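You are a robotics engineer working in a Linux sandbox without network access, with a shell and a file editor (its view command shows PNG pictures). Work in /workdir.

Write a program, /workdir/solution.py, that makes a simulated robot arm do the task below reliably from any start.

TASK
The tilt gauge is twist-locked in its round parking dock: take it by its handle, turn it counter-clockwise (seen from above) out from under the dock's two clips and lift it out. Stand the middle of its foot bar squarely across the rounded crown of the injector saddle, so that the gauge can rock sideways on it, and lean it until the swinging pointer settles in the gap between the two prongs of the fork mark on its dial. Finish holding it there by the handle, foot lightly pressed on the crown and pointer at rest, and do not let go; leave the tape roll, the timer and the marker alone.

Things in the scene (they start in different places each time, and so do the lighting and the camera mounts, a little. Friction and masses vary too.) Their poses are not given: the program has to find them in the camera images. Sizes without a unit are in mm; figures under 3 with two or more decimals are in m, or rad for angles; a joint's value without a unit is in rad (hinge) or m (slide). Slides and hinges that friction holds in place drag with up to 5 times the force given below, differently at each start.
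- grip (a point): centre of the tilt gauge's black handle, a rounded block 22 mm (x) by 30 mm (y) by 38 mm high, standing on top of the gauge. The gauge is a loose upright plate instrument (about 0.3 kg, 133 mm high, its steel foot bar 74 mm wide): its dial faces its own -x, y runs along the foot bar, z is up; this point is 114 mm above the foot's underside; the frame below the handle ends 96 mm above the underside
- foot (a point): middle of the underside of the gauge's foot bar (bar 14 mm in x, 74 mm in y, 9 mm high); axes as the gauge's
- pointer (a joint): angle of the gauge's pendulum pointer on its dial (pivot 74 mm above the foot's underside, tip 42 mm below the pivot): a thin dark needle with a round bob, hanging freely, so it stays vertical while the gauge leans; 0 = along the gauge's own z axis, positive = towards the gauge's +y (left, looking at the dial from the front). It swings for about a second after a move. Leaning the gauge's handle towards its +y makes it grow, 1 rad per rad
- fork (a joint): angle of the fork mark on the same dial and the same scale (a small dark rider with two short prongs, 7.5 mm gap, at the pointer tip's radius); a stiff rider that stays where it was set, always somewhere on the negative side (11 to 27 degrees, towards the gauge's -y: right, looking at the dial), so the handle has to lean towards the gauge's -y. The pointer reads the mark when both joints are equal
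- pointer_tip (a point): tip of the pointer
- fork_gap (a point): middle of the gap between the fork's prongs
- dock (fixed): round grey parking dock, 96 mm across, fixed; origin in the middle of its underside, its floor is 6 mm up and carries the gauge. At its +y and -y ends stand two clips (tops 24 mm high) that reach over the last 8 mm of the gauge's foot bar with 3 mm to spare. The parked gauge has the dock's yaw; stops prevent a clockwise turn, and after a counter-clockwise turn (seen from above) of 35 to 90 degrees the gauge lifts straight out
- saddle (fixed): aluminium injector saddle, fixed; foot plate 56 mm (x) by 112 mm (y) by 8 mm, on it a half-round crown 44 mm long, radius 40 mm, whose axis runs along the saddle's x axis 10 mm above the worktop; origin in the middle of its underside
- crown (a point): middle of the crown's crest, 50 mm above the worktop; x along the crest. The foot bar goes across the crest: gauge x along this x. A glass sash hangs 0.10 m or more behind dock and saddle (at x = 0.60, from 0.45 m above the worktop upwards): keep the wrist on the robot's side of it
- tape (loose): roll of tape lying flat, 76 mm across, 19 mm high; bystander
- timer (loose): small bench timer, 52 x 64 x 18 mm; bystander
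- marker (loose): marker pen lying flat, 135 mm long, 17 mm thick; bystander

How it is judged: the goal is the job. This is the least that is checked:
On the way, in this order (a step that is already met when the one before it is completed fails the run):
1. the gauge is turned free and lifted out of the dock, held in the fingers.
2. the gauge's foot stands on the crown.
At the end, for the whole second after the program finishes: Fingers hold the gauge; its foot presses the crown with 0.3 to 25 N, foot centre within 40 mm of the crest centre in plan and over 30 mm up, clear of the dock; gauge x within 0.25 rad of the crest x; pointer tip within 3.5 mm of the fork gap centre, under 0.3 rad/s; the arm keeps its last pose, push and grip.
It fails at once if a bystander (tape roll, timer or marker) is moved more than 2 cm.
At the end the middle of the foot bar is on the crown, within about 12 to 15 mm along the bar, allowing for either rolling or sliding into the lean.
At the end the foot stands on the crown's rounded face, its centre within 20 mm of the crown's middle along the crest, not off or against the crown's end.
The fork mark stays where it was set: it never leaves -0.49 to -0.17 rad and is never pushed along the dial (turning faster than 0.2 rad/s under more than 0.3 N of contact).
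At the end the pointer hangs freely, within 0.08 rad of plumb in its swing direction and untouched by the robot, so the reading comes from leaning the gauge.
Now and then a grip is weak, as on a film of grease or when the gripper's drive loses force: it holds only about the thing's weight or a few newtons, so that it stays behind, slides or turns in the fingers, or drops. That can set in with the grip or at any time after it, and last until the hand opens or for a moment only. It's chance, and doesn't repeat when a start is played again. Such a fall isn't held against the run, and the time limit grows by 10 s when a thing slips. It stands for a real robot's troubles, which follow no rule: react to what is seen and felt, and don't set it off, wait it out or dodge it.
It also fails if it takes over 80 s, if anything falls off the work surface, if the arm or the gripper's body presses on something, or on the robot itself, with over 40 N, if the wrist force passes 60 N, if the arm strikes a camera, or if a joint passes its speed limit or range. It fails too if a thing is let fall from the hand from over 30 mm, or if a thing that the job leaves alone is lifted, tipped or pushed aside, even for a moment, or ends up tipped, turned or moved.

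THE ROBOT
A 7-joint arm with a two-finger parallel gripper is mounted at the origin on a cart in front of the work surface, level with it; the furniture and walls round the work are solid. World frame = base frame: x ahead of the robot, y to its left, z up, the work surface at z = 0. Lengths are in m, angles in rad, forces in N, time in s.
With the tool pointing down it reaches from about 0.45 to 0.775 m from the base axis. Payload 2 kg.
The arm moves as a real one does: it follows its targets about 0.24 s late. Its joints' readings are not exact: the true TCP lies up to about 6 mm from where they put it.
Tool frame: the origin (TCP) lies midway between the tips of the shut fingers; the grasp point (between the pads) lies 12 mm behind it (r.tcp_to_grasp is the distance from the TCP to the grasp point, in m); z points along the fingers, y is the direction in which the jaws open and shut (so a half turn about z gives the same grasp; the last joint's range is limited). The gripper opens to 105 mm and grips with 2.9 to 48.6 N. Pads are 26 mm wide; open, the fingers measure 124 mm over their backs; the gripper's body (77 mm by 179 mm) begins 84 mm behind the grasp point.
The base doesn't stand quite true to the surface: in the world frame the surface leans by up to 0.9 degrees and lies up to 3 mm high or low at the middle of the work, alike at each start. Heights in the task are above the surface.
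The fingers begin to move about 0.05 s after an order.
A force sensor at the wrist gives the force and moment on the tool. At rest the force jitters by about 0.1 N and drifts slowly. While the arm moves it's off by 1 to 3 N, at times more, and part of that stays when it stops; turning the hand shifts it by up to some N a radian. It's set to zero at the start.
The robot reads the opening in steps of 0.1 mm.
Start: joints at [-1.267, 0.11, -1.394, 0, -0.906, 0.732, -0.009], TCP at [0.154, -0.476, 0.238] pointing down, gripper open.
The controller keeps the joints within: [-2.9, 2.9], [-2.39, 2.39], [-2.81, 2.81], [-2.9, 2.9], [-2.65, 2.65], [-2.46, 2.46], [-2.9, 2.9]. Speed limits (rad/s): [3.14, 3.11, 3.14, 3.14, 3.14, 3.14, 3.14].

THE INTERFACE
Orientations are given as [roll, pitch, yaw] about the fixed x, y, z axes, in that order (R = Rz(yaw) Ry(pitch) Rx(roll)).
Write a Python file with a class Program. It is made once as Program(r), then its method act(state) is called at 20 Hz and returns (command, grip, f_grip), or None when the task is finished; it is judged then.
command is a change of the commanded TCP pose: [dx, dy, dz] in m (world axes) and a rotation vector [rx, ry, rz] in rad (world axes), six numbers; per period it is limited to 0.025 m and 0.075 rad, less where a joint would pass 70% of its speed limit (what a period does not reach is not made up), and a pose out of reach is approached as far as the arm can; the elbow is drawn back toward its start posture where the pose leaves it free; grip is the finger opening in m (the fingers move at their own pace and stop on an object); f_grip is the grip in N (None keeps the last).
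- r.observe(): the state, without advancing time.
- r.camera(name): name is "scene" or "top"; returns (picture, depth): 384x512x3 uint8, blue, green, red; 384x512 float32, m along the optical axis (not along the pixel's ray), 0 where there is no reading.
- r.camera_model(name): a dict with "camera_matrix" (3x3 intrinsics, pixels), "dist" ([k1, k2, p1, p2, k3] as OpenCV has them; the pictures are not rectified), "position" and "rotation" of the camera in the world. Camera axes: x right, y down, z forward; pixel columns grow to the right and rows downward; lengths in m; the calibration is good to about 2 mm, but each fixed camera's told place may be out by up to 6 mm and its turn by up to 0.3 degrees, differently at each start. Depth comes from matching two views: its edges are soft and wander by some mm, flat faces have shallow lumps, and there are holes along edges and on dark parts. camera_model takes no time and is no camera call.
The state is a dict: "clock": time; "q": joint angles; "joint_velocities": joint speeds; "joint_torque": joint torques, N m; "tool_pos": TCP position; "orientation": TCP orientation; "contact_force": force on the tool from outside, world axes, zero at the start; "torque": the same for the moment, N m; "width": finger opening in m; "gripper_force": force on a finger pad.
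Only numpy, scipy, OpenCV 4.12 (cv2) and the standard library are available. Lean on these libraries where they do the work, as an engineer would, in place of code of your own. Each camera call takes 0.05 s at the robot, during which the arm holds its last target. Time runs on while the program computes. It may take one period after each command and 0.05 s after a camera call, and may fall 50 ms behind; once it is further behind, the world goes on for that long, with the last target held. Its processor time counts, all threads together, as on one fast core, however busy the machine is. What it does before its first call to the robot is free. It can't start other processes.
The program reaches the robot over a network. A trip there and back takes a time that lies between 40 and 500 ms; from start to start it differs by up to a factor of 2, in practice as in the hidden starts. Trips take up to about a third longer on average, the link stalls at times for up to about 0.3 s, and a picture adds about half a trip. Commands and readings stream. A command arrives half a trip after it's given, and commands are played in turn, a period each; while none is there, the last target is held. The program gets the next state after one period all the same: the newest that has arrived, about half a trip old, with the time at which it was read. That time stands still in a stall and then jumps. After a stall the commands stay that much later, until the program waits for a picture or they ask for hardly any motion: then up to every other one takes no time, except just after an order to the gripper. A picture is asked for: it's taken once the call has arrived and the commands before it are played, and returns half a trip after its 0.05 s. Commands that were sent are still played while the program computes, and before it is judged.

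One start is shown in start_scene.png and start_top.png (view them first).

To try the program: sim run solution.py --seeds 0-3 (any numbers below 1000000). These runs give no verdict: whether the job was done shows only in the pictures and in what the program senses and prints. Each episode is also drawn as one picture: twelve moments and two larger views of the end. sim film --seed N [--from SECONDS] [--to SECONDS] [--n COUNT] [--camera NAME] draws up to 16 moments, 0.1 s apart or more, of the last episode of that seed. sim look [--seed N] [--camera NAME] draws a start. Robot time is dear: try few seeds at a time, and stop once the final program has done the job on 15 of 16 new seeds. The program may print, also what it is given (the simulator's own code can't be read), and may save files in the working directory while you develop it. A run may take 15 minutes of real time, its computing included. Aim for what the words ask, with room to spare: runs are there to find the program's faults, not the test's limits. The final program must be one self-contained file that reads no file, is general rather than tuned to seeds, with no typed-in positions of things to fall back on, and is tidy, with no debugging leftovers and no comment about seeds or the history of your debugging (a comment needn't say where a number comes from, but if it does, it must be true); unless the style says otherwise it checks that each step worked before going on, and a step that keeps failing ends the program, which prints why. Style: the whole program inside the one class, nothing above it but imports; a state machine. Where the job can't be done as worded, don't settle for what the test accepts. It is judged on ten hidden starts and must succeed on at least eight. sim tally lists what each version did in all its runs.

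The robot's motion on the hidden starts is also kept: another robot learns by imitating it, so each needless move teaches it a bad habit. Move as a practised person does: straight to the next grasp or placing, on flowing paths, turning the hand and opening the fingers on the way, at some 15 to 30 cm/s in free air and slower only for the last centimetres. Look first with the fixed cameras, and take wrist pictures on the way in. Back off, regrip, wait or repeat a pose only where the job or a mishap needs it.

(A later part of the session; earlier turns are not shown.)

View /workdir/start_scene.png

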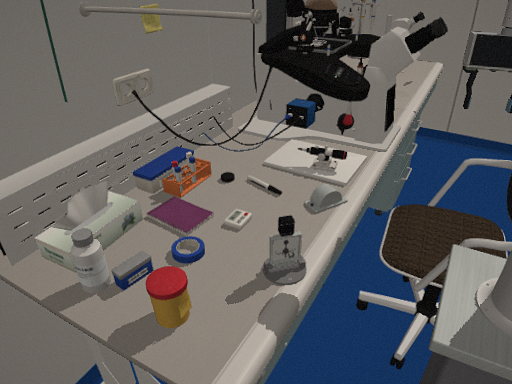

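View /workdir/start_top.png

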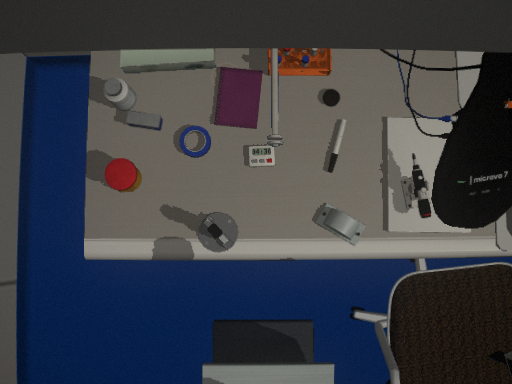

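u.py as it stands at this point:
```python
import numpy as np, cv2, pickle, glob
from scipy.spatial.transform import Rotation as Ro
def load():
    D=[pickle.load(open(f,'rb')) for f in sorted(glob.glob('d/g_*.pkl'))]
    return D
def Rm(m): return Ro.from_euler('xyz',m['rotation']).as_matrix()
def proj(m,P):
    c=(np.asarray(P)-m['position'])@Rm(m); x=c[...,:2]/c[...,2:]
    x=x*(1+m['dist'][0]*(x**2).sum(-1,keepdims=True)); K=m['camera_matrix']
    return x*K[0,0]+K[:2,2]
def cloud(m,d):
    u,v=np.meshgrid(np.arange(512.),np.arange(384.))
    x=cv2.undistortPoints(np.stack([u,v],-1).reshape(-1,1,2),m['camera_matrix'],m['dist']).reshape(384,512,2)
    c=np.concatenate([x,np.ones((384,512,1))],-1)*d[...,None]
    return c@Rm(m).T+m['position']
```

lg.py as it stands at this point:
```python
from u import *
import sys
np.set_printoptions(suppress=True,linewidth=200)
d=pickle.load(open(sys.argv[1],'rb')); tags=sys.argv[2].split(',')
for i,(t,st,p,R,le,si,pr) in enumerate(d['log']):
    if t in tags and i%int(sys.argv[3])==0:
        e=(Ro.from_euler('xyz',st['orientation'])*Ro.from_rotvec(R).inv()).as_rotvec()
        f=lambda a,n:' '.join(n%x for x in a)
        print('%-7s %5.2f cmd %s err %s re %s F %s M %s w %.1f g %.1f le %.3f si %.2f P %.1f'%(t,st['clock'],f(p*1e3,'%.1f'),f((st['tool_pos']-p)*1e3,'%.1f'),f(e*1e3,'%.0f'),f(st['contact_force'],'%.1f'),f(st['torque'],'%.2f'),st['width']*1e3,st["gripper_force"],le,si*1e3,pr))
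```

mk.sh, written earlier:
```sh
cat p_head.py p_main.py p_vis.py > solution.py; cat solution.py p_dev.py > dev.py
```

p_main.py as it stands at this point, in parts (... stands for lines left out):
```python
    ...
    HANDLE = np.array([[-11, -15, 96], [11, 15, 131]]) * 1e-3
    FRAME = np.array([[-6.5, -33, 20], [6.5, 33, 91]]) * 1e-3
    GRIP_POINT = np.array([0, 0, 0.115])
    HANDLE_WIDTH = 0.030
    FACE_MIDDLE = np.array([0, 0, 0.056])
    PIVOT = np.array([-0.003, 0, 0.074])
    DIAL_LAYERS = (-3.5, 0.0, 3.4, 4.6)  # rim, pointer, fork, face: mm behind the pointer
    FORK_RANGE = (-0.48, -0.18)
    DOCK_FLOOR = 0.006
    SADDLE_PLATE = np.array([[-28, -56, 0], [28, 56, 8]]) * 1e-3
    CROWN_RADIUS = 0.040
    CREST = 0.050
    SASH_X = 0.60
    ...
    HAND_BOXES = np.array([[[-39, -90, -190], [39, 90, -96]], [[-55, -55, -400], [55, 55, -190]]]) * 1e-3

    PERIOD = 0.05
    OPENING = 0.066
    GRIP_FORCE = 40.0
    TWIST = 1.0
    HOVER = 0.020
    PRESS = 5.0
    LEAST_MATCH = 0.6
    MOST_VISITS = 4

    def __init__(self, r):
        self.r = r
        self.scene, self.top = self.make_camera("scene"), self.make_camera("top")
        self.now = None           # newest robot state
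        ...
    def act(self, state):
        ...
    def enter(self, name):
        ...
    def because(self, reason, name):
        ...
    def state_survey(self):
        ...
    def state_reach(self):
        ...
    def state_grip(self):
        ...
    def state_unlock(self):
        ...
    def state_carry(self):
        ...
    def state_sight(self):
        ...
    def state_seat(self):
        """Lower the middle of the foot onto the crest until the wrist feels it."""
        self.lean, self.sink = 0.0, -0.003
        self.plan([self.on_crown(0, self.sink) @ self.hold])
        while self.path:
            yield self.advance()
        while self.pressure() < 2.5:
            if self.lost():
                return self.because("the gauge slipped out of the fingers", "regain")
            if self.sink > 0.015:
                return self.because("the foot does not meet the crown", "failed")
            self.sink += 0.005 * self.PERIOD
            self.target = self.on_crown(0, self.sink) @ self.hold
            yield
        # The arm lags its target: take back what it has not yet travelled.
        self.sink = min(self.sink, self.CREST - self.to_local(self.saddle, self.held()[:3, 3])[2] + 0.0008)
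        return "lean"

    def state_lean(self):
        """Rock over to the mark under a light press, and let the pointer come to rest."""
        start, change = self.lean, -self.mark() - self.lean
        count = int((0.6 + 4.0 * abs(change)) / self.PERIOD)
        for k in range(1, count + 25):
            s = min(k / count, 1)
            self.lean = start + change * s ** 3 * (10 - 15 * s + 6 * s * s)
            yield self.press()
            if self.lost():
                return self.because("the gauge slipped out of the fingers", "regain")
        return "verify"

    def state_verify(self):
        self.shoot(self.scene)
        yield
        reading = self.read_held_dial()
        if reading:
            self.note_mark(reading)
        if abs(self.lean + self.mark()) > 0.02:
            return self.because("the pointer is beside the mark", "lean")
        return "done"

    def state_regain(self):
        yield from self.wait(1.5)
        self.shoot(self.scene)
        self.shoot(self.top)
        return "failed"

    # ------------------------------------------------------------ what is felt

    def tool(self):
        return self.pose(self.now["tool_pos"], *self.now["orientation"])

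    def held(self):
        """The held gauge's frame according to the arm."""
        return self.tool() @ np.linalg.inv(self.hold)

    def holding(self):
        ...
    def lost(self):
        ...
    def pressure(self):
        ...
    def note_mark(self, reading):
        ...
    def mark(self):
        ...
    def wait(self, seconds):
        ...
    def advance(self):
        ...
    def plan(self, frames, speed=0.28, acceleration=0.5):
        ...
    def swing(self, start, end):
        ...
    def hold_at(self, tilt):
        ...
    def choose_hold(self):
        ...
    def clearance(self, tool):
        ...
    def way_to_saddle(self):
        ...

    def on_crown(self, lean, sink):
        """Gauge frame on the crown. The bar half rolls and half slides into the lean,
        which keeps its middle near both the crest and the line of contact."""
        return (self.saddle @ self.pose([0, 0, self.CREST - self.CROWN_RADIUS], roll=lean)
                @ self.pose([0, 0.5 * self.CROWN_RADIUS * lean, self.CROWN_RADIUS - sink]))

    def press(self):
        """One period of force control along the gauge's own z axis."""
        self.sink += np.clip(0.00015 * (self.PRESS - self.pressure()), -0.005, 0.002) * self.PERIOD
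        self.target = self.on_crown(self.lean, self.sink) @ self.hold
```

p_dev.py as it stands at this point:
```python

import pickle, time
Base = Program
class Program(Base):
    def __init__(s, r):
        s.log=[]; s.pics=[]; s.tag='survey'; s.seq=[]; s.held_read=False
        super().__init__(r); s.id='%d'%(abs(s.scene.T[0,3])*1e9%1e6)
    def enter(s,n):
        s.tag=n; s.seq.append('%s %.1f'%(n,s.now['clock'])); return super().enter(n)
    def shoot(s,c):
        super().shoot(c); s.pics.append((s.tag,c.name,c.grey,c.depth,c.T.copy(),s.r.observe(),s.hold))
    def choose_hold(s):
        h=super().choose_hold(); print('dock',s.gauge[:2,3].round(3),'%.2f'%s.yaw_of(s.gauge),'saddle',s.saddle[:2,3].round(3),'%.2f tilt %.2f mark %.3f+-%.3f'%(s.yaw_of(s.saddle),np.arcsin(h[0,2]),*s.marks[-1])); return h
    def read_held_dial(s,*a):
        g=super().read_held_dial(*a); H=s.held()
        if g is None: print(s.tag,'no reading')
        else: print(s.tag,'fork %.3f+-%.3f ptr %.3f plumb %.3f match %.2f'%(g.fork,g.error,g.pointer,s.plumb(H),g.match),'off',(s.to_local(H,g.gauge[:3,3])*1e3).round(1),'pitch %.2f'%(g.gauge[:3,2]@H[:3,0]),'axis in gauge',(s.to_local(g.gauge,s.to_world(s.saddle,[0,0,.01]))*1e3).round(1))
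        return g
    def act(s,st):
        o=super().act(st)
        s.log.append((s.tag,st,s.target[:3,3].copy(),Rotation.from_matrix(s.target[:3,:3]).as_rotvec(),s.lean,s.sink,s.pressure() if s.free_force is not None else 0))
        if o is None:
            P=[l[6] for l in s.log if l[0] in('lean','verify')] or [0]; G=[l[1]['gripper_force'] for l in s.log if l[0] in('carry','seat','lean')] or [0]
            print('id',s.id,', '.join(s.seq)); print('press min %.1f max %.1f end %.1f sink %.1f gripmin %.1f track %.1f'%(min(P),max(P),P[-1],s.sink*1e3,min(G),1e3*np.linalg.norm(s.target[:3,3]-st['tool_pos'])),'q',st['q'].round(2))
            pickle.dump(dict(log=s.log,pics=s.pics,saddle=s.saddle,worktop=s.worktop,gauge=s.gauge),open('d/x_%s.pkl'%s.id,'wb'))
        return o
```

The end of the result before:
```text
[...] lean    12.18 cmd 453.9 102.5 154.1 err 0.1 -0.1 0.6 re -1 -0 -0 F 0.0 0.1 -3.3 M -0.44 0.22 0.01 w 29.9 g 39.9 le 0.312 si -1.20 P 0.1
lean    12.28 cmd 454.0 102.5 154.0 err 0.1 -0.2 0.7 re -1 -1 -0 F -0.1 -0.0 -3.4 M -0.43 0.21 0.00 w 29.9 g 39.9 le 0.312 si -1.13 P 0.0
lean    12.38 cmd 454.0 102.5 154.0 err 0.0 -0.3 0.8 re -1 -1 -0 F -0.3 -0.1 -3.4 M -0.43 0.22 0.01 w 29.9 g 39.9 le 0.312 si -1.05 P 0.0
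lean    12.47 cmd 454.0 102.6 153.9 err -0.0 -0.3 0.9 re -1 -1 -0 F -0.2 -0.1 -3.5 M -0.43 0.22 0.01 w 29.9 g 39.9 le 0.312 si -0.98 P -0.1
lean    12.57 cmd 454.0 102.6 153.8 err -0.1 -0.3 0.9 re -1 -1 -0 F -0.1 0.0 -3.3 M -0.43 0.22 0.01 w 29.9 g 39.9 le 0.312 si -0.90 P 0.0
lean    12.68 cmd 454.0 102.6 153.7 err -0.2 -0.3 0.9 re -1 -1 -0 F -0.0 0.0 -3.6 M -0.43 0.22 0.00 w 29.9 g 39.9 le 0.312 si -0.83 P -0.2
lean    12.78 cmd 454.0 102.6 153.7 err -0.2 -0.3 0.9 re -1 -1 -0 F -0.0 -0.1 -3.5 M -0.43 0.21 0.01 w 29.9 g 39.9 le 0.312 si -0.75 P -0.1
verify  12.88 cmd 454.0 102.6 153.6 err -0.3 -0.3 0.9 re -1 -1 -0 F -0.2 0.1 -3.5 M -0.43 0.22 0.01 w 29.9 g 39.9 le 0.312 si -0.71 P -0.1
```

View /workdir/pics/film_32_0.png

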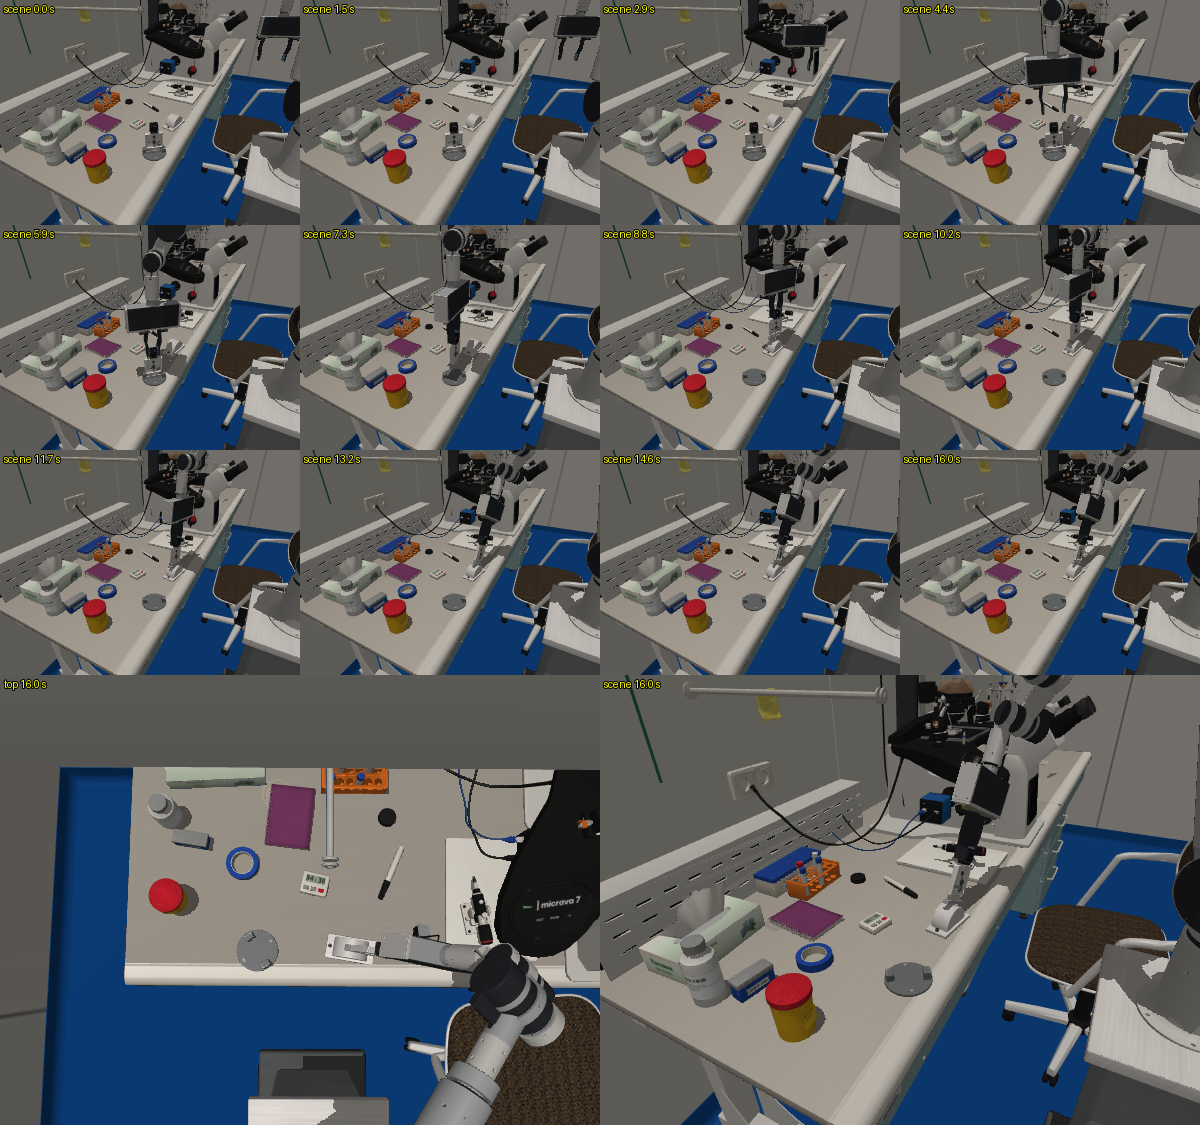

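```bash
cd /workdir; python3 - <<'E'
s=open('p_main.py').read()
s=s.replace("[2] + 0.0008)","[2] + 0.0002)")
a=s.index("    def state_lean"); b=s.index("    def state_verify")
s=s[:a]+'''    def state_lean(self):
        """Rock over to the mark, easing off if the foot bears down hard."""
        start, change = self.lean, -self.mark() - self.lean
        for s in np.linspace(0, 1, int((0.5 + 3.0 * abs(change)) / self.PERIOD))[1:]:
            self.lean = start + change * s * s * (3 - 2 * s)
            self.sink -= 0.00015 * max(self.pressure() - 14, 0) * self.PERIOD
            self.target = self.on_crown(self.lean, self.sink) @ self.hold
            yield
            if self.lost():
                return self.because("the gauge slipped out of the fingers", "regain")
        yield from self.wait(0.7)
        return "press"

    def state_press(self):
        """Settle to a light, steady press while the pointer comes to rest."""
        sinks, steady = [self.sink] * 10, 0
        for _ in range(160):
            force = self.pressure()
            steady = steady + 1 if 3.0 < force < 10.0 else 0
            if steady == 10:
                return "verify"
            if not steady:
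                coming = self.sink - sinks[-10]  # commanded, but not yet felt
                self.sink += 0.3 * ((self.PRESS - force) / self.STIFFNESS - coming)
            sinks.append(self.sink)
            self.target = self.on_crown(self.lean, self.sink) @ self.hold
            yield
            if self.lost():
                return self.because("the gauge slipped out of the fingers", "regain")
        return self.because("the press does not settle", "regain")

'''+s[b:]
s=s[:s.index("    def press(self)")]
s=s.replace("    PRESS = 5.0\n","    PRESS = 6.0\n    STIFFNESS = 9000.0\n")
open('p_main.py','w').write(s)
s=open('p_dev.py').read()
s=s.replace("in('lean','verify')","in('lean','press','verify')")
open('p_dev.py','w').write(s)
E
sh mk.sh; sim run dev.py --seeds 4-15 | grep -v drawn | sed 's/(forces.*limit)//'
```

```text
seed 4: ran (25.07 s, 0.21 s of it while the program computed)
  peaks : {'wrist_N': 16.21, 'joint_speed': 0.39}
  printed:
    dock [0.488 0.183] -0.91 saddle [ 0.48  -0.145] -0.48 tilt 0.00 mark -0.255+-0.009
    sight fork -0.255+-0.025 ptr 0.003 plumb -0.000 match 0.94 off [-0.2  0.8  0.1] pitch -0.00 axis in gauge [ -0.   -0.9 -61.1]
    21.2 s: the press does not settle -> regain
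    id 370594 reach 0.0, grip 5.1, unlock 5.7, carry 7.6, sight 9.4, seat 9.9, lean 11.3, press 13.2, regain 21.2, failed 22.7
    press min -0.2 max 19.2 end 11.2 sink -4.9 gripmin 39.9 track 4.2 q [-0.57  0.16 -1.57  0.25 -0.85  0.6  -0.13]
seed 5: ran (14.63 s, 0.23 s of it while the program computed)
  peaks : {'wrist_N': 19.52, 'joint_speed': 0.39}
  printed:
    dock [ 0.471 -0.146] -0.80 saddle [0.488 0.231] -0.58 tilt 0.00 mark -0.183+-0.016
    sight fork -0.206+-0.013 ptr -0.001 plumb 0.001 match 0.94 off [-1.5  2.7 -1.8] pitch -0.00 axis in gauge [  1.1  -1.4 -59.1]
    verify fork -0.209+-0.017 ptr -0.208 plumb -0.198 match 0.94 off [-0.2  0.6  0.2] pitch -0.00 axis in gauge [ -1.1  -5.9 -39.3]
    id 647257 reach 0.0, grip 3.7, unlock 4.2, carry 6.0, sight 8.1, seat 8.5, lean 10.1, press 11.8, verify 12.8, done 13.2
    press min 3.0 max 21.8 end 9.2 sink -0.4 gripmin 39.9 track 2.1 q [ 0.3   0.07 -1.66  0.14 -0.8   0.48  0.84]
seed 6: ran (15.14 s, 0.15 s of it while the program computed)
  peaks : {'wrist_N': 17.07, 'joint_speed': 0.39}
  printed:
    dock [0.484 0.153] -0.72 saddle [ 0.494 -0.113] -0.39 tilt 0.00 mark -0.202+-0.013
    sight fork -0.223+-0.026 ptr 0.006 plumb -0.001 match 0.93 off [-1.2 -1.   0.7] pitch -0.00 axis in gauge [ -0.1   0.7 -62.4]
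    verify fork -0.207+-0.032 ptr -0.208 plumb -0.206 match 0.95 off [ 0.9 -1.3 -0.2] pitch 0.00 axis in gauge [ -0.4  -3.  -41.2]
    id 731515 reach 0.0, grip 4.9, unlock 5.5, carry 7.4, sight 9.0, seat 9.5, lean 10.9, press 12.6, verify 13.1, done 13.6
    press min 3.6 max 20.3 end 3.7 sink -1.6 gripmin 39.8 track 0.5 q [-0.45  0.17 -1.54  0.2  -0.85  0.61 -0.08]
seed 7: ran (9.86 s, 0.26 s of it while the program computed)
  peaks : {'wrist_N': 3.25, 'joint_speed': 0.39}
  printed:
    dock [ 0.475 -0.077] -0.81 saddle [0.482 0.245] -0.07 tilt 0.00 mark -0.348+-0.014
    6.3 s: the gauge slipped out of the fingers -> regain
    id 768259 reach 0.0, grip 3.9, unlock 4.4, carry 6.2, regain 6.3, failed 7.8
    press min 0.0 max 0.0 end 0.0 sink 0.0 gripmin 0.0 track 0.7 q [-0.09  0.09 -1.56  0.   -0.88  0.62 -0.23]
seed 8: ran (17.07 s, 0.17 s of it while the program computed)
  peaks : {'wrist_N': 19.05, 'joint_speed': 0.43}
  printed:
    dock [0.479 0.256] -0.47 saddle [ 0.49  -0.147] -0.36 tilt 0.10 mark -0.418+-0.015
    sight fork -0.414+-0.026 ptr 0.021 plumb -0.000 match 0.93 off [-1.7 -2.1  0.4] pitch -0.00 axis in gauge [  1.8   2.  -61.1]
    verify fork -0.422+-0.035 ptr -0.402 plumb -0.417 match 0.93 off [ 2.7 -1.  -0.2] pitch -0.00 axis in gauge [ -3.2  -6.5 -41.3]
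    id 78874 reach 0.0, grip 5.3, unlock 5.9, carry 7.8, sight 9.9, seat 10.4, lean 11.8, press 14.2, verify 15.1, done 15.5
    press min -0.5 max 17.2 end 7.8 sink -1.9 gripmin 39.9 track 0.9 q [-0.73  0.2  -1.58  0.43 -0.84  0.6  -0.42]
seed 9: ran (15.64 s, 0.23 s of it while the program computed)
  peaks : {'wrist_N': 17.21, 'joint_speed': 0.39}
  printed:
    dock [ 0.487 -0.07 ] -0.48 saddle [0.49 0.15] -0.04 tilt 0.00 mark -0.239+-0.023
    sight fork -0.250+-0.024 ptr 0.015 plumb -0.000 match 0.93 off [-1.1  2.7  0.2] pitch 0.00 axis in gauge [  0.2  -2.3 -61.8]
    verify fork -0.246+-0.046 ptr -0.236 plumb -0.244 match 0.90 off [-1.1  2.7  0.6] pitch -0.00 axis in gauge [ -1.6  -6.5 -41.2]
    id 275002 reach 0.0, grip 4.1, unlock 4.7, carry 6.5, sight 8.1, seat 8.5, lean 10.3, press 12.1, verify 13.7, done 14.1
    press min 3.4 max 21.2 end 9.2 sink -2.3 gripmin 39.9 track 3.1 q [ 0.02  0.14 -1.58  0.25 -0.84  0.58  0.02]
seed 10: ran (16.19 s, 0.24 s of it while the program computed)
  peaks : {'wrist_N': 21.69, 'joint_speed': 0.54}
  printed:
    dock [0.49  0.137] -0.87 saddle [ 0.478 -0.174] -0.10 tilt 0.40 mark -0.267+-0.009
    sight fork -0.276+-0.026 ptr 0.008 plumb 0.000 match 0.92 off [ 0.9  1.3 -1.2] pitch 0.00 axis in gauge [ -2.3  -1.3 -60.7]
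    verify fork -0.218+-0.057 ptr -0.257 plumb -0.265 match 0.89 off [ 0.7 -2.4 -1.3] pitch 0.00 axis in gauge [ -4.3   0.2 -39.6]
    id 555284 reach 0.0, grip 4.8, unlock 5.3, carry 7.1, sight 8.9, seat 9.3, lean 11.3, press 13.2, verify 14.4, done 14.7
    press min 3.4 max 15.4 end 8.6 sink -0.5 gripmin 39.7 track 3.4 q [-0.77  0.02 -1.79  0.48 -0.77  0.43 -0.75]
seed 11: ran (18.64 s, 0.22 s of it while the program computed)
  peaks : {'wrist_N': 17.37, 'joint_speed': 0.39}
  printed:
    dock [0.465 0.178] -0.93 saddle [ 0.462 -0.07 ] -0.60 tilt 0.00 mark -0.394+-0.008
    sight fork -0.394+-0.019 ptr 0.010 plumb -0.000 match 0.93 off [-1.7 -2.6 -0. ] pitch -0.00 axis in gauge [  1.5   2.5 -60.8]
    verify fork -0.380+-0.025 ptr -0.372 plumb -0.393 match 0.95 off [ 2.  -3.1  0.3] pitch 0.00 axis in gauge [ -2.6  -4.8 -39.4]
    id 262228 reach 0.0, grip 5.1, unlock 5.7, carry 7.6, sight 9.1, seat 9.6, lean 11.1, press 13.4, verify 16.5, done 17.1
    press min -0.2 max 20.2 end 7.1 sink 1.9 gripmin 40.0 track 1.1 q [-0.6  -0.   -1.79  0.39 -0.87  0.52 -0.08]
seed 12: ran (22.36 s, 0.24 s of it while the program computed)
  peaks : {'wrist_N': 19.19, 'joint_speed': 0.39}
  printed:
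    dock [ 0.476 -0.165] -0.83 saddle [0.473 0.254] -0.54 tilt 0.00 mark -0.412+-0.016
    sight fork -0.401+-0.014 ptr 0.007 plumb 0.001 match 0.93 off [-0.1  2.8 -1.7] pitch 0.00 axis in gauge [ -0.3  -1.7 -59.1]
    verify fork -0.402+-0.023 ptr -0.417 plumb -0.406 match 0.94 off [ 1.7 -0.  -0.1] pitch 0.00 axis in gauge [ -2.4  -7.9 -39. ]
    id 182966 reach 0.0, grip 3.8, unlock 4.3, carry 6.2, sight 8.4, seat 8.8, lean 10.5, press 12.8, verify 20.4, done 20.8
    press min -0.3 max 23.6 end 9.7 sink -2.0 gripmin 39.9 track 3.0 q [ 0.17 -0.12 -1.91  0.34 -0.78  0.34  0.59]
seed 13: ran (15.16 s, 0.2 s of it while the program computed)
  peaks : {'wrist_N': 19.72, 'joint_speed': 0.39}
  printed:
    dock [ 0.47  -0.066] -0.78 saddle [0.489 0.239] -0.60 tilt 0.00 mark -0.347+-0.015
    sight fork -0.346+-0.013 ptr 0.008 plumb 0.002 match 0.93 off [-0.7  2.8 -0.3] pitch -0.00 axis in gauge [  0.5  -1.5 -60.6]
    verify fork -0.353+-0.019 ptr -0.354 plumb -0.346 match 0.93 off [0.5 1.3 0.2] pitch 0.00 axis in gauge [ -1.8  -8.5 -40.3]
    id 208718 reach 0.0, grip 4.0, unlock 4.5, carry 6.4, sight 8.2, seat 8.7, lean 10.2, press 12.3, verify 13.2, done 13.6
    press min 3.3 max 23.3 end 8.3 sink -1.4 gripmin 39.9 track 1.8 q [ 0.2  -0.06 -1.83  0.27 -0.78  0.37  0.71]
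seed 14: ran (23.75 s, 0.21 s of it while the program computed)
  peaks : {'wrist_N': 18.32, 'joint_speed': 0.39}
  printed:
    dock [ 0.483 -0.117] -0.43 saddle [0.487 0.163] -0.15 tilt 0.00 mark -0.259+-0.026
    sight fork -0.260+-0.023 ptr 0.002 plumb 0.001 match 0.90 off [ 0.5  3.2 -0.4] pitch -0.00 axis in gauge [ -0.7  -2.3 -60.6]
    20.1 s: the press does not settle -> regain
    id 317496 reach 0.0, grip 3.9, unlock 4.5, carry 6.3, sight 8.1, seat 8.5, lean 10.2, press 12.1, regain 20.1, failed 21.6
    press min -0.8 max 21.4 end 11.2 sink -1.3 gripmin 39.9 track 1.2 q [ 0.04  0.09 -1.64  0.26 -0.83  0.54  0.14]
seed 15: ran (15.58 s, 0.14 s of it while the program computed)
  peaks : {'wrist_N': 21.97, 'joint_speed': 0.42}
  printed:
    dock [0.483 0.229] -0.92 saddle [ 0.478 -0.182] -0.39 tilt 0.10 mark -0.222+-0.007
    sight fork -0.227+-0.026 ptr -0.006 plumb 0.000 match 0.93 off [-2.9 -3.3  0.5] pitch -0.00 axis in gauge [  3.1   3.2 -61.2]
    verify fork -0.212+-0.033 ptr -0.212 plumb -0.220 match 0.94 off [ 1.3 -3.  -0.7] pitch -0.00 axis in gauge [ -6.2  -1.9 -41.5]
    id 119423 reach 0.0, grip 5.0, unlock 5.5, carry 7.4, sight 9.5, seat 9.9, lean 11.0, press 12.8, verify 13.7, done 14.1
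    press min -0.0 max 14.1 end 8.0 sink -3.2 gripmin 39.8 track 3.5 q [-0.6   0.14 -1.59  0.24 -0.81  0.55 -0.25]
12 run
```

```bash
cd /workdir; cat > pr.py <<'E'
from u import *
import sys
for i in sys.argv[1:]:
    d=pickle.load(open('d/x_%s.pkl'%i,'rb'))
    print(i,' '.join('%.1f/%.0f'%(l[5]*1e3,l[6]) for l in d['log'][::3] if l[0] in('press','verify','regain')))
E
python3 pr.py 370594 317496 182966 262228 275002; python3 lg.py d/x_768259.pkl grip,unlock,carry,regain 2 | cut -c1-130;  python3 lg.py d/x_370594.pkl press 6; ls pics | tail -30
```

```bash
cd /workdir; cp $(ls -t pics/film_*_7.png | head -1) a.png
```

View /workdir/a.png

```text
370594 -1.1/0 -1.0/0 -0.9/0 -0.8/-0 -0.5/0 -0.4/0 -0.3/0 -0.1/0 0.1/0 0.2/-0 0.3/1 0.4/1 0.6/1 0.6/7 0.6/7 0.6/7 0.3/11 0.1/11 0.1/11 -0.1/12 -0.3/11 -0.4/12 -0.5/11 -0.7/11 -0.8/11 -1.0/11 -1.1/11 -1.3/11 -1.4/11 -1.6/11 -1.7/11 -1.9/12 -2.0/11 -2.1/11 -2.3/11 -2.4/11 -2.6/11 -2.7/12 -2.9/11 -3.0/11 -3.2/11 -3.3/11 -3.4/11 -3.6/11 -3.7/11 -3.9/11 -4.0/11 -4.2/11 -4.3/11 -4.5/11 -4.6/11 -4.7/11 -4.9/11 -4.9/11 -4.9/11 -4.9/11 -4.9/11 -4.9/11 -4.9/11 -4.9/11 -4.9/11 -4.9/11 -4.9/11
317496 -0.8/14 -1.2/14 -1.3/14 -1.3/12 -1.4/11 -1.6/10 -1.7/10 -1.8/10 -1.9/10 -2.1/10 -2.2/10 -2.2/10 -2.4/10 -2.5/10 -2.3/2 -1.8/-1 -1.7/-1 -1.8/-0 -1.5/-1 -1.2/-0 -1.1/-0 -1.0/-0 -0.8/-0 -0.6/-1 -0.4/-0 -0.3/-0 -0.1/-0 0.1/-0 0.2/-0 0.4/-0 0.6/-0 0.8/-0 0.9/0 1.1/0 1.1/2 1.1/5 1.1/5 0.9/11 0.7/11 0.6/11 0.6/11 0.3/11 0.2/11 0.1/11 -0.0/11 -0.2/11 -0.4/11 -0.5/11 -0.6/11 -0.8/11 -0.9/11 -1.1/11 -1.2/11 -1.3/11 -1.3/11 -1.3/11 -1.3/11 -1.3/11 -1.3/11 -1.3/11 -1.3/11 -1.3/11 -1.3/11 -1.3/11
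182966 0.1/-0 0.4/-0 0.4/0 0.5/-0 0.8/-0 1.0/0 1.1/-0 1.2/0 1.4/0 1.6/-0 1.7/0 1.9/-0 2.1/0 2.2/0 2.3/2 2.3/4 2.3/9 1.9/12 1.7/12 1.6/12 1.5/12 1.3/12 1.1/12 1.0/12 0.8/12 0.6/12 0.5/12 0.4/11 0.2/11 0.1/11 -0.1/11 -0.2/11 -0.3/11 -0.5/11 -0.6/11 -0.7/11 -0.9/11 -1.0/11 -1.1/11 -1.2/10 -1.3/10 -1.5/11 -1.6/10 -1.6/10 -1.8/10 -1.9/10 -1.9/10 -2.0/10 -2.0/10 -2.0/10
262228 -0.7/0 -0.5/-0 -0.4/-0 -0.3/-0 -0.0/-0 0.1/-0 0.2/-0 0.4/-0 0.6/-0 0.8/0 0.9/0 1.1/0 1.2/0 1.4/0 1.5/0 1.7/0 1.9/0 1.9/3 1.9/5 1.9/5 1.9/7
275002 -1.4/14 -1.7/14 -1.8/13 -1.8/12 -2.1/11 -2.2/11 -2.3/10 -2.3/10 -2.3/10 -2.3/9 -2.3/9
grip     3.94 cmd 475.6 -77.3 107.8 err -0.6 -1.7 19.9 re -2 1 -1 F -0.1 -0.8 0.1 M -0.00 0.01 -0.00 w 66.0 g 0.0 le 0.000 si 0.00
grip     4.04 cmd 475.6 -77.3 107.8 err -0.7 -1.3 9.9 re -2 2 -1 F 0.5 0.7 -1.2 M -0.01 0.01 0.00 w 66.0 g 0.0 le 0.000 si 0.00 P 
grip     4.14 cmd 475.6 -77.3 107.8 err -0.5 -0.6 4.5 re -1 1 -1 F -0.6 -0.6 -0.1 M -0.00 0.01 -0.00 w 66.0 g 0.0 le 0.000 si 0.00
grip     4.24 cmd 475.6 -77.3 107.8 err -0.1 -0.5 2.3 re -1 -0 -0 F -0.3 -0.4 -0.2 M -0.01 0.01 0.01 w 61.2 g 0.0 le 0.000 si 0.00
grip     4.34 cmd 475.6 -77.3 107.8 err 0.2 -0.5 1.6 re -1 -1 -0 F -0.3 -0.2 -0.1 M -0.01 0.01 0.01 w 45.7 g 0.0 le 0.000 si 0.00 
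unlock   4.44 cmd 475.6 -77.3 107.9 err 0.2 -0.4 1.2 re -1 -2 -9 F -0.2 0.2 -3.3 M 0.41 -0.30 -0.01 w 29.9 g 40.1 le 0.000 si 0.00
unlock   4.54 cmd 475.6 -77.3 107.9 err 0.3 -0.4 1.1 re -1 -2 -28 F -0.9 -0.6 2.9 M -0.05 0.10 0.00 w 29.7 g 39.9 le 0.000 si 0.00
unlock   4.64 cmd 475.6 -77.3 108.0 err 0.2 -0.4 1.0 re -2 -1 -71 F -0.9 -0.1 1.8 M -0.21 0.28 0.00 w 29.9 g 30.0 le 0.000 si 0.00
unlock   4.74 cmd 475.6 -77.3 108.1 err 0.1 -0.3 0.7 re -2 -1 -138 F -0.2 0.1 1.3 M -0.13 0.13 0.00 w 29.9 g 14.2 le 0.000 si 0.00
unlock   4.84 cmd 475.6 -77.3 108.3 err 0.2 -0.3 0.4 re -3 -1 -222 F -0.4 0.0 1.5 M -0.12 0.17 -0.01 w 29.9 g 14.0 le 0.000 si 0.0
unlock   4.94 cmd 475.6 -77.3 108.5 err 0.2 -0.3 0.2 re -4 -0 -318 F -0.6 -0.0 1.5 M -0.11 0.18 -0.01 w 29.9 g 14.0 le 0.000 si 0.
unlock   5.04 cmd 475.6 -77.3 108.7 err 0.1 -0.3 -0.3 re -5 1 -411 F -0.1 0.4 1.4 M -0.07 0.11 -0.02 w 29.9 g 14.0 le 0.000 si 0.0
unlock   5.14 cmd 475.6 -77.3 108.8 err 0.0 -0.3 -0.5 re -5 1 -485 F -0.4 0.0 0.4 M -0.04 0.12 -0.01 w 29.9 g 14.0 le 0.000 si 0.0
unlock   5.24 cmd 475.6 -77.3 108.9 err 0.0 -0.3 -0.5 re -6 1 -536 F -0.1 0.2 0.1 M -0.01 0.06 -0.01 w 29.9 g 14.0 le 0.000 si 0.0
unlock   5.34 cmd 475.6 -77.3 109.0 err 0.1 -0.3 -0.7 re -6 1 -548 F 0.1 -0.5 -0.7 M 0.02 0.03 -0.01 w 29.9 g 14.0 le 0.000 si 0.0
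unlock   5.44 cmd 475.6 -77.3 109.3 err 0.2 0.2 -0.9 re -5 1 -523 F 0.6 2.0 0.3 M 0.43 -0.15 -0.06 w 29.9 g 14.0 le 0.000 si 0.00 
unlock   5.54 cmd 475.6 -77.3 111.8 err 0.2 0.8 -3.5 re -3 1 -465 F 0.4 3.2 0.7 M 0.76 -0.22 -0.08 w 30.0 g 14.0 le 0.000 si 0.00 
unlock   5.64 cmd 475.7 -77.3 120.7 err 0.2 1.1 -12.4 re -1 1 -370 F 0.9 3.2 0.5 M 0.86 -0.16 -0.07 w 30.2 g 14.0 le 0.000 si 0.00
unlock   5.74 cmd 475.9 -77.4 135.8 err 0.0 1.1 -27.5 re -0 0 -259 F -0.7 0.8 0.7 M -0.03 0.05 -0.01 w 29.9 g 14.0 le 0.000 si 0.0
unlock   5.84 cmd 476.0 -77.4 150.1 err -0.1 1.1 -41.8 re 1 -0 -162 F -0.9 -0.0 -0.1 M 0.04 0.03 -0.01 w 29.9 g 14.0 le 0.000 si 0
unlock   5.94 cmd 476.1 -77.2 159.5 err -0.3 0.9 -51.2 re 1 -1 -87 F -0.6 -0.1 -1.5 M -0.02 0.00 -0.01 w 29.9 g 14.0 le 0.000 si 0
unlock   6.04 cmd 476.3 -70.1 165.8 err -2.1 -6.0 -55.5 re 3 5 -32 F -0.2 0.1 -2.4 M -0.11 0.01 -0.00 w 29.9 g 14.0 le 0.000 si 0.
unlock   6.14 cmd 476.7 -56.5 170.4 err -3.1 -19.5 -49.6 re 4 8 7 F -1.6 0.1 -2.2 M -0.02 0.04 -0.01 w 29.9 g 14.0 le 0.000 si 0.0
carry    6.24 cmd 477.2 -37.7 174.1 err -1.6 -38.5 -37.1 re 3 2 40 F -1.2 1.0 0.2 M -0.00 0.03 0.00 w 26.7 g 0.0 le 0.000 si 0.00 
regain   6.34 cmd 477.2 -37.7 174.1 err 0.3 -38.7 -23.0 re 2 -4 42 F -0.5 0.1 0.7 M -0.05 0.00 0.00 w 3.8 g 0.0 le 0.000 si 0.00 P
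regain   6.44 cmd 477.2 -37.7 174.1 err 0.2 -35.0 -13.9 re 2 -4 37 F 0.0 -0.1 0.5 M -0.06 0.01 -0.01 w 0.4 g 0.0 le 0.000 si 0.00 
regain   6.54 cmd 477.2 -37.7 174.1 err 0.1 -25.3 -7.7 re 2 -3 26 F -0.3 -0.0 -0.3 M -0.05 0.01 0.00 w 0.4 g 0.0 le 0.000 si 0.00 
regain   6.64 cmd 477.2 -37.7 174.1 err 0.5 -12.5 -3.3 re 2 -3 15 F 1.0 0.5 1.1 M 0.03 -0.00 0.00 w 0.4 g 0.0 le 0.000 si 0.00 P 0
regain   6.74 cmd 477.2 -37.7 174.1 err 0.5 -4.6 -0.9 re 1 -3 9 F -0.9 -0.1 0.0 M 0.02 0.02 -0.00 w 0.4 g 0.0 le 0.000 si 0.00 P 0
regain   6.84 cmd 477.2 -37.7 174.1 err 0.3 -1.6 -0.2 re 1 -2 4 F -0.1 -0.0 -0.1 M -0.00 0.00 -0.00 w 0.4 g 0.0 le 0.000 si 0.00 P
regain   6.94 cmd 477.2 -37.7 174.1 err 0.1 -0.7 0.1 re 1 -1 1 F -0.3 -0.3 0.2 M -0.02 0.01 0.00 w 0.4 g 0.0 le 0.000 si 0.00 P 0.
regain   7.04 cmd 477.2 -37.7 174.1 err 0.1 -0.4 0.3 re 1 -1 0 F -0.3 0.1 0.1 M -0.01 0.01 -0.01 w 0.4 g 0.0 le 0.000 si 0.00 P 0.
regain   7.14 cmd 477.2 -37.7 174.1 err 0.1 -0.2 0.4 re 1 -1 -0 F -0.2 -0.1 0.2 M -0.02 0.01 -0.01 w 0.4 g 0.0 le 0.000 si 0.00 P 
regain   7.24 cmd 477.2 -37.7 174.1 err 0.1 -0.0 0.5 re 1 -1 -0 F -0.2 -0.1 0.2 M -0.01 0.01 -0.00 w 0.4 g 0.0 le 0.000 si 0.00 P 
regain   7.34 cmd 477.2 -37.7 174.1 err 0.1 0.1 0.5 re 1 -1 -0 F -0.3 -0.0 0.2 M -0.01 0.01 -0.00 w 0.4 g 0.0 le 0.000 si 0.00 P 0
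regain   7.44 cmd 477.2 -37.7 174.1 err 0.1 0.1 0.6 re 1 -2 -0 F -0.2 0.2 0.1 M -0.02 0.02 -0.01 w 0.4 g 0.0 le 0.000 si 0.00 P 0.
regain   7.54 cmd 477.2 -37.7 174.1 err 0.1 0.2 0.6 re 1 -2 -0 F -0.2 0.1 0.3 M -0.02 0.02 -0.01 w 0.4 g 0.0 le 0.000 si 0.00 P 0.
regain   7.64 cmd 477.2 -37.7 174.1 err 0.1 0.2 0.6 re 1 -2 -0 F -0.1 0.2 0.2 M -0.03 0.02 -0.00 w 0.4 g 0.0 le 0.000 si 0.00 P 0.
regain   7.74 cmd 477.2 -37.7 174.1 err 0.1 -0.2 0.6 re 0 -1 -0 F -0.2 0.1 -0.1 M -0.03 0.01 0.01 w 0.4 g 0.0 le 0.000 si 0.00 P 0
press   13.47 cmd 467.8 -174.8 147.2 err 0.2 -0.5 1.1 re -1 -2 -0 F 0.5 0.2 -2.7 M -0.33 0.17 0.00 w 29.9 g 39.9 le 0.255 si -0.99 P 0.2
press   13.77 cmd 467.8 -174.7 147.0 err 0.1 -0.4 1.3 re -1 -1 -0 F 0.2 0.2 -2.9 M -0.33 0.16 0.01 w 29.9 g 39.9 le 0.255 si -0.78 P -0.0
press   14.07 cmd 467.8 -174.6 146.6 err -0.4 -0.2 1.0 re -0 -0 -0 F 0.6 -0.0 -2.8 M -0.35 0.16 0.00 w 29.9 g 39.9 le 0.255 si -0.39 P 0.1
press   14.37 cmd 467.9 -174.6 146.3 err -0.5 -0.3 1.2 re 0 0 -0 F 0.5 0.0 -2.6 M -0.34 0.16 -0.01 w 29.9 g 39.9 le 0.255 si -0.11 P 0.3
press   14.67 cmd 467.9 -174.5 146.0 err -0.8 -0.2 1.1 re 1 1 -0 F 0.5 0.4 -2.8 M -0.34 0.16 0.01 w 29.9 g 39.9 le 0.255 si 0.22 P -0.0
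press   14.97 cmd 467.9 -174.4 145.8 err -0.6 -0.4 1.2 re 0 0 -1 F 0.0 -0.0 -1.7 M -0.30 0.22 0.02 w 29.9 g 39.9 le 0.255 si 0.44 P 1.2
press   15.27 cmd 467.9 -174.4 145.6 err -0.4 -0.6 1.3 re -0 -1 -1 F -0.6 -1.1 3.7 M -0.20 0.23 0.03 w 29.9 g 39.9 le 0.255 si 0.65 P 6.7
press   15.57 cmd 467.9 -174.4 145.6 err -0.3 -0.6 1.3 re -1 -1 -1 F -0.9 -0.9 4.2 M -0.07 0.34 0.07 w 29.9 g 39.9 le 0.255 si 0.65 P 7.2
press   15.87 cmd 467.9 -174.5 146.1 err -0.2 -0.5 0.8 re -1 -1 -1 F -1.9 -2.3 8.1 M -0.26 0.53 0.09 w 29.9 g 39.9 le 0.255 si 0.13 P 11.5
press   16.17 cmd 467.9 -174.6 146.3 err -0.2 -0.4 0.6 re -1 -1 -1 F -2.0 -2.3 8.2 M -0.26 0.53 0.10 w 29.9 g 39.9 le 0.255 si -0.07 P 11.5
press   16.47 cmd 467.8 -174.6 146.7 err -0.1 -0.4 0.3 re -1 -1 -1 F -1.9 -2.4 8.2 M -0.26 0.53 0.09 w 29.9 g 39.9 le 0.255 si -0.42 P 11.5
press   16.77 cmd 467.8 -174.7 146.9 err -0.1 -0.3 0.0 re -1 -1 -1 F -1.7 -2.3 8.0 M -0.26 0.53 0.09 w 29.9 g 39.9 le 0.255 si -0.67 P 11.3
press   17.07 cmd 467.8 -174.8 147.2 err -0.1 -0.2 -0.3 re -1 -1 -1 F -1.9 -2.2 8.0 M -0.27 0.53 0.09 w 29.9 g 39.9 le 0.255 si -0.98 P 11.3
press   17.37 cmd 467.7 -174.8 147.5 err -0.0 -0.2 -0.6 re -1 -1 -1 F -1.9 -2.3 8.0 M -0.26 0.53 0.09 w 29.9 g 39.9 le 0.255 si -1.26 P 11.3
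press   17.67 cmd 467.7 -174.9 147.7 err -0.0 -0.1 -0.8 re -1 -1 -1 F -1.8 -2.2 8.0 M -0.27 0.53 0.09 w 29.9 g 39.9 le 0.255 si -1.55 P 11.3
press   17.97 cmd 467.7 -175.0 148.0 err 0.0 -0.0 -1.1 re -1 -1 -1 F -2.0 -2.3 8.2 M -0.27 0.53 0.10 w 29.9 g 39.9 le 0.255 si -1.85 P 11.5
press   18.27 cmd 467.7 -175.0 148.3 err 0.1 0.0 -1.4 re -1 -1 -1 F -1.8 -2.4 8.0 M -0.26 0.53 0.10 w 29.9 g 39.9 le 0.255 si -2.13 P 11.4
press   18.57 cmd 467.6 -175.1 148.6 err 0.1 0.1 -1.7 re -1 -1 -1 F -1.8 -2.5 8.1 M -0.27 0.54 0.09 w 29.9 g 39.9 le 0.255 si -2.43 P 11.4
press   18.87 cmd 467.6 -175.2 148.9 err 0.1 0.2 -2.0 re -1 -1 -1 F -1.9 -2.4 8.2 M -0.26 0.53 0.10 w 29.9 g 39.9 le 0.255 si -2.72 P 11.5
press   19.17 cmd 467.6 -175.2 149.2 err 0.1 0.2 -2.2 re -1 -1 -1 F -2.0 -2.3 8.1 M -0.25 0.54 0.09 w 29.9 g 39.9 le 0.255 si -3.01 P 11.4
press   19.47 cmd 467.5 -175.3 149.4 err 0.2 0.3 -2.5 re -1 -1 -1 F -2.0 -2.3 8.1 M -0.26 0.53 0.09 w 29.9 g 39.9 le 0.255 si -3.30 P 11.4
press   19.77 cmd 467.5 -175.4 149.7 err 0.2 0.4 -2.8 re -1 -1 -1 F -2.1 -2.1 8.2 M -0.27 0.53 0.09 w 29.9 g 39.9 le 0.255 si -3.59 P 11.4
press   20.07 cmd 467.5 -175.4 150.0 err 0.2 0.4 -3.1 re -1 -1 -1 F -2.0 -2.3 8.1 M -0.27 0.53 0.09 w 29.9 g 39.9 le 0.255 si -3.88 P 11.4
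press   20.37 cmd 467.4 -175.5 150.3 err 0.3 0.5 -3.4 re -1 -1 -1 F -1.9 -2.3 8.0 M -0.26 0.53 0.08 w 29.9 g 39.9 le 0.255 si -4.17 P 11.3
press   20.67 cmd 467.4 -175.6 150.6 err 0.3 0.6 -3.6 re -1 -1 -1 F -1.9 -2.2 8.1 M -0.26 0.52 0.09 w 29.9 g 39.9 le 0.255 si -4.46 P 11.4
press   20.97 cmd 467.4 -175.6 150.8 err 0.2 0.7 -3.9 re -0 -1 -1 F -1.5 -2.7 7.7 M -0.38 0.42 0.05 w 29.9 g 39.9 le 0.255 si -4.72 P 11.1
film_28_2.png
film_28_3.png
film_32_0.png
film_32_1.png
film_32_2.png
film_32_3.png
film_44_10.png
film_44_11.png
film_44_12.png
film_44_13.png
film_44_14.png
film_44_15.png
film_44_4.png
film_44_5.png
film_44_6.png
film_44_7.png
film_44_8.png
film_44_9.png
look_1.png
look_2.png
part_0_2.png
```

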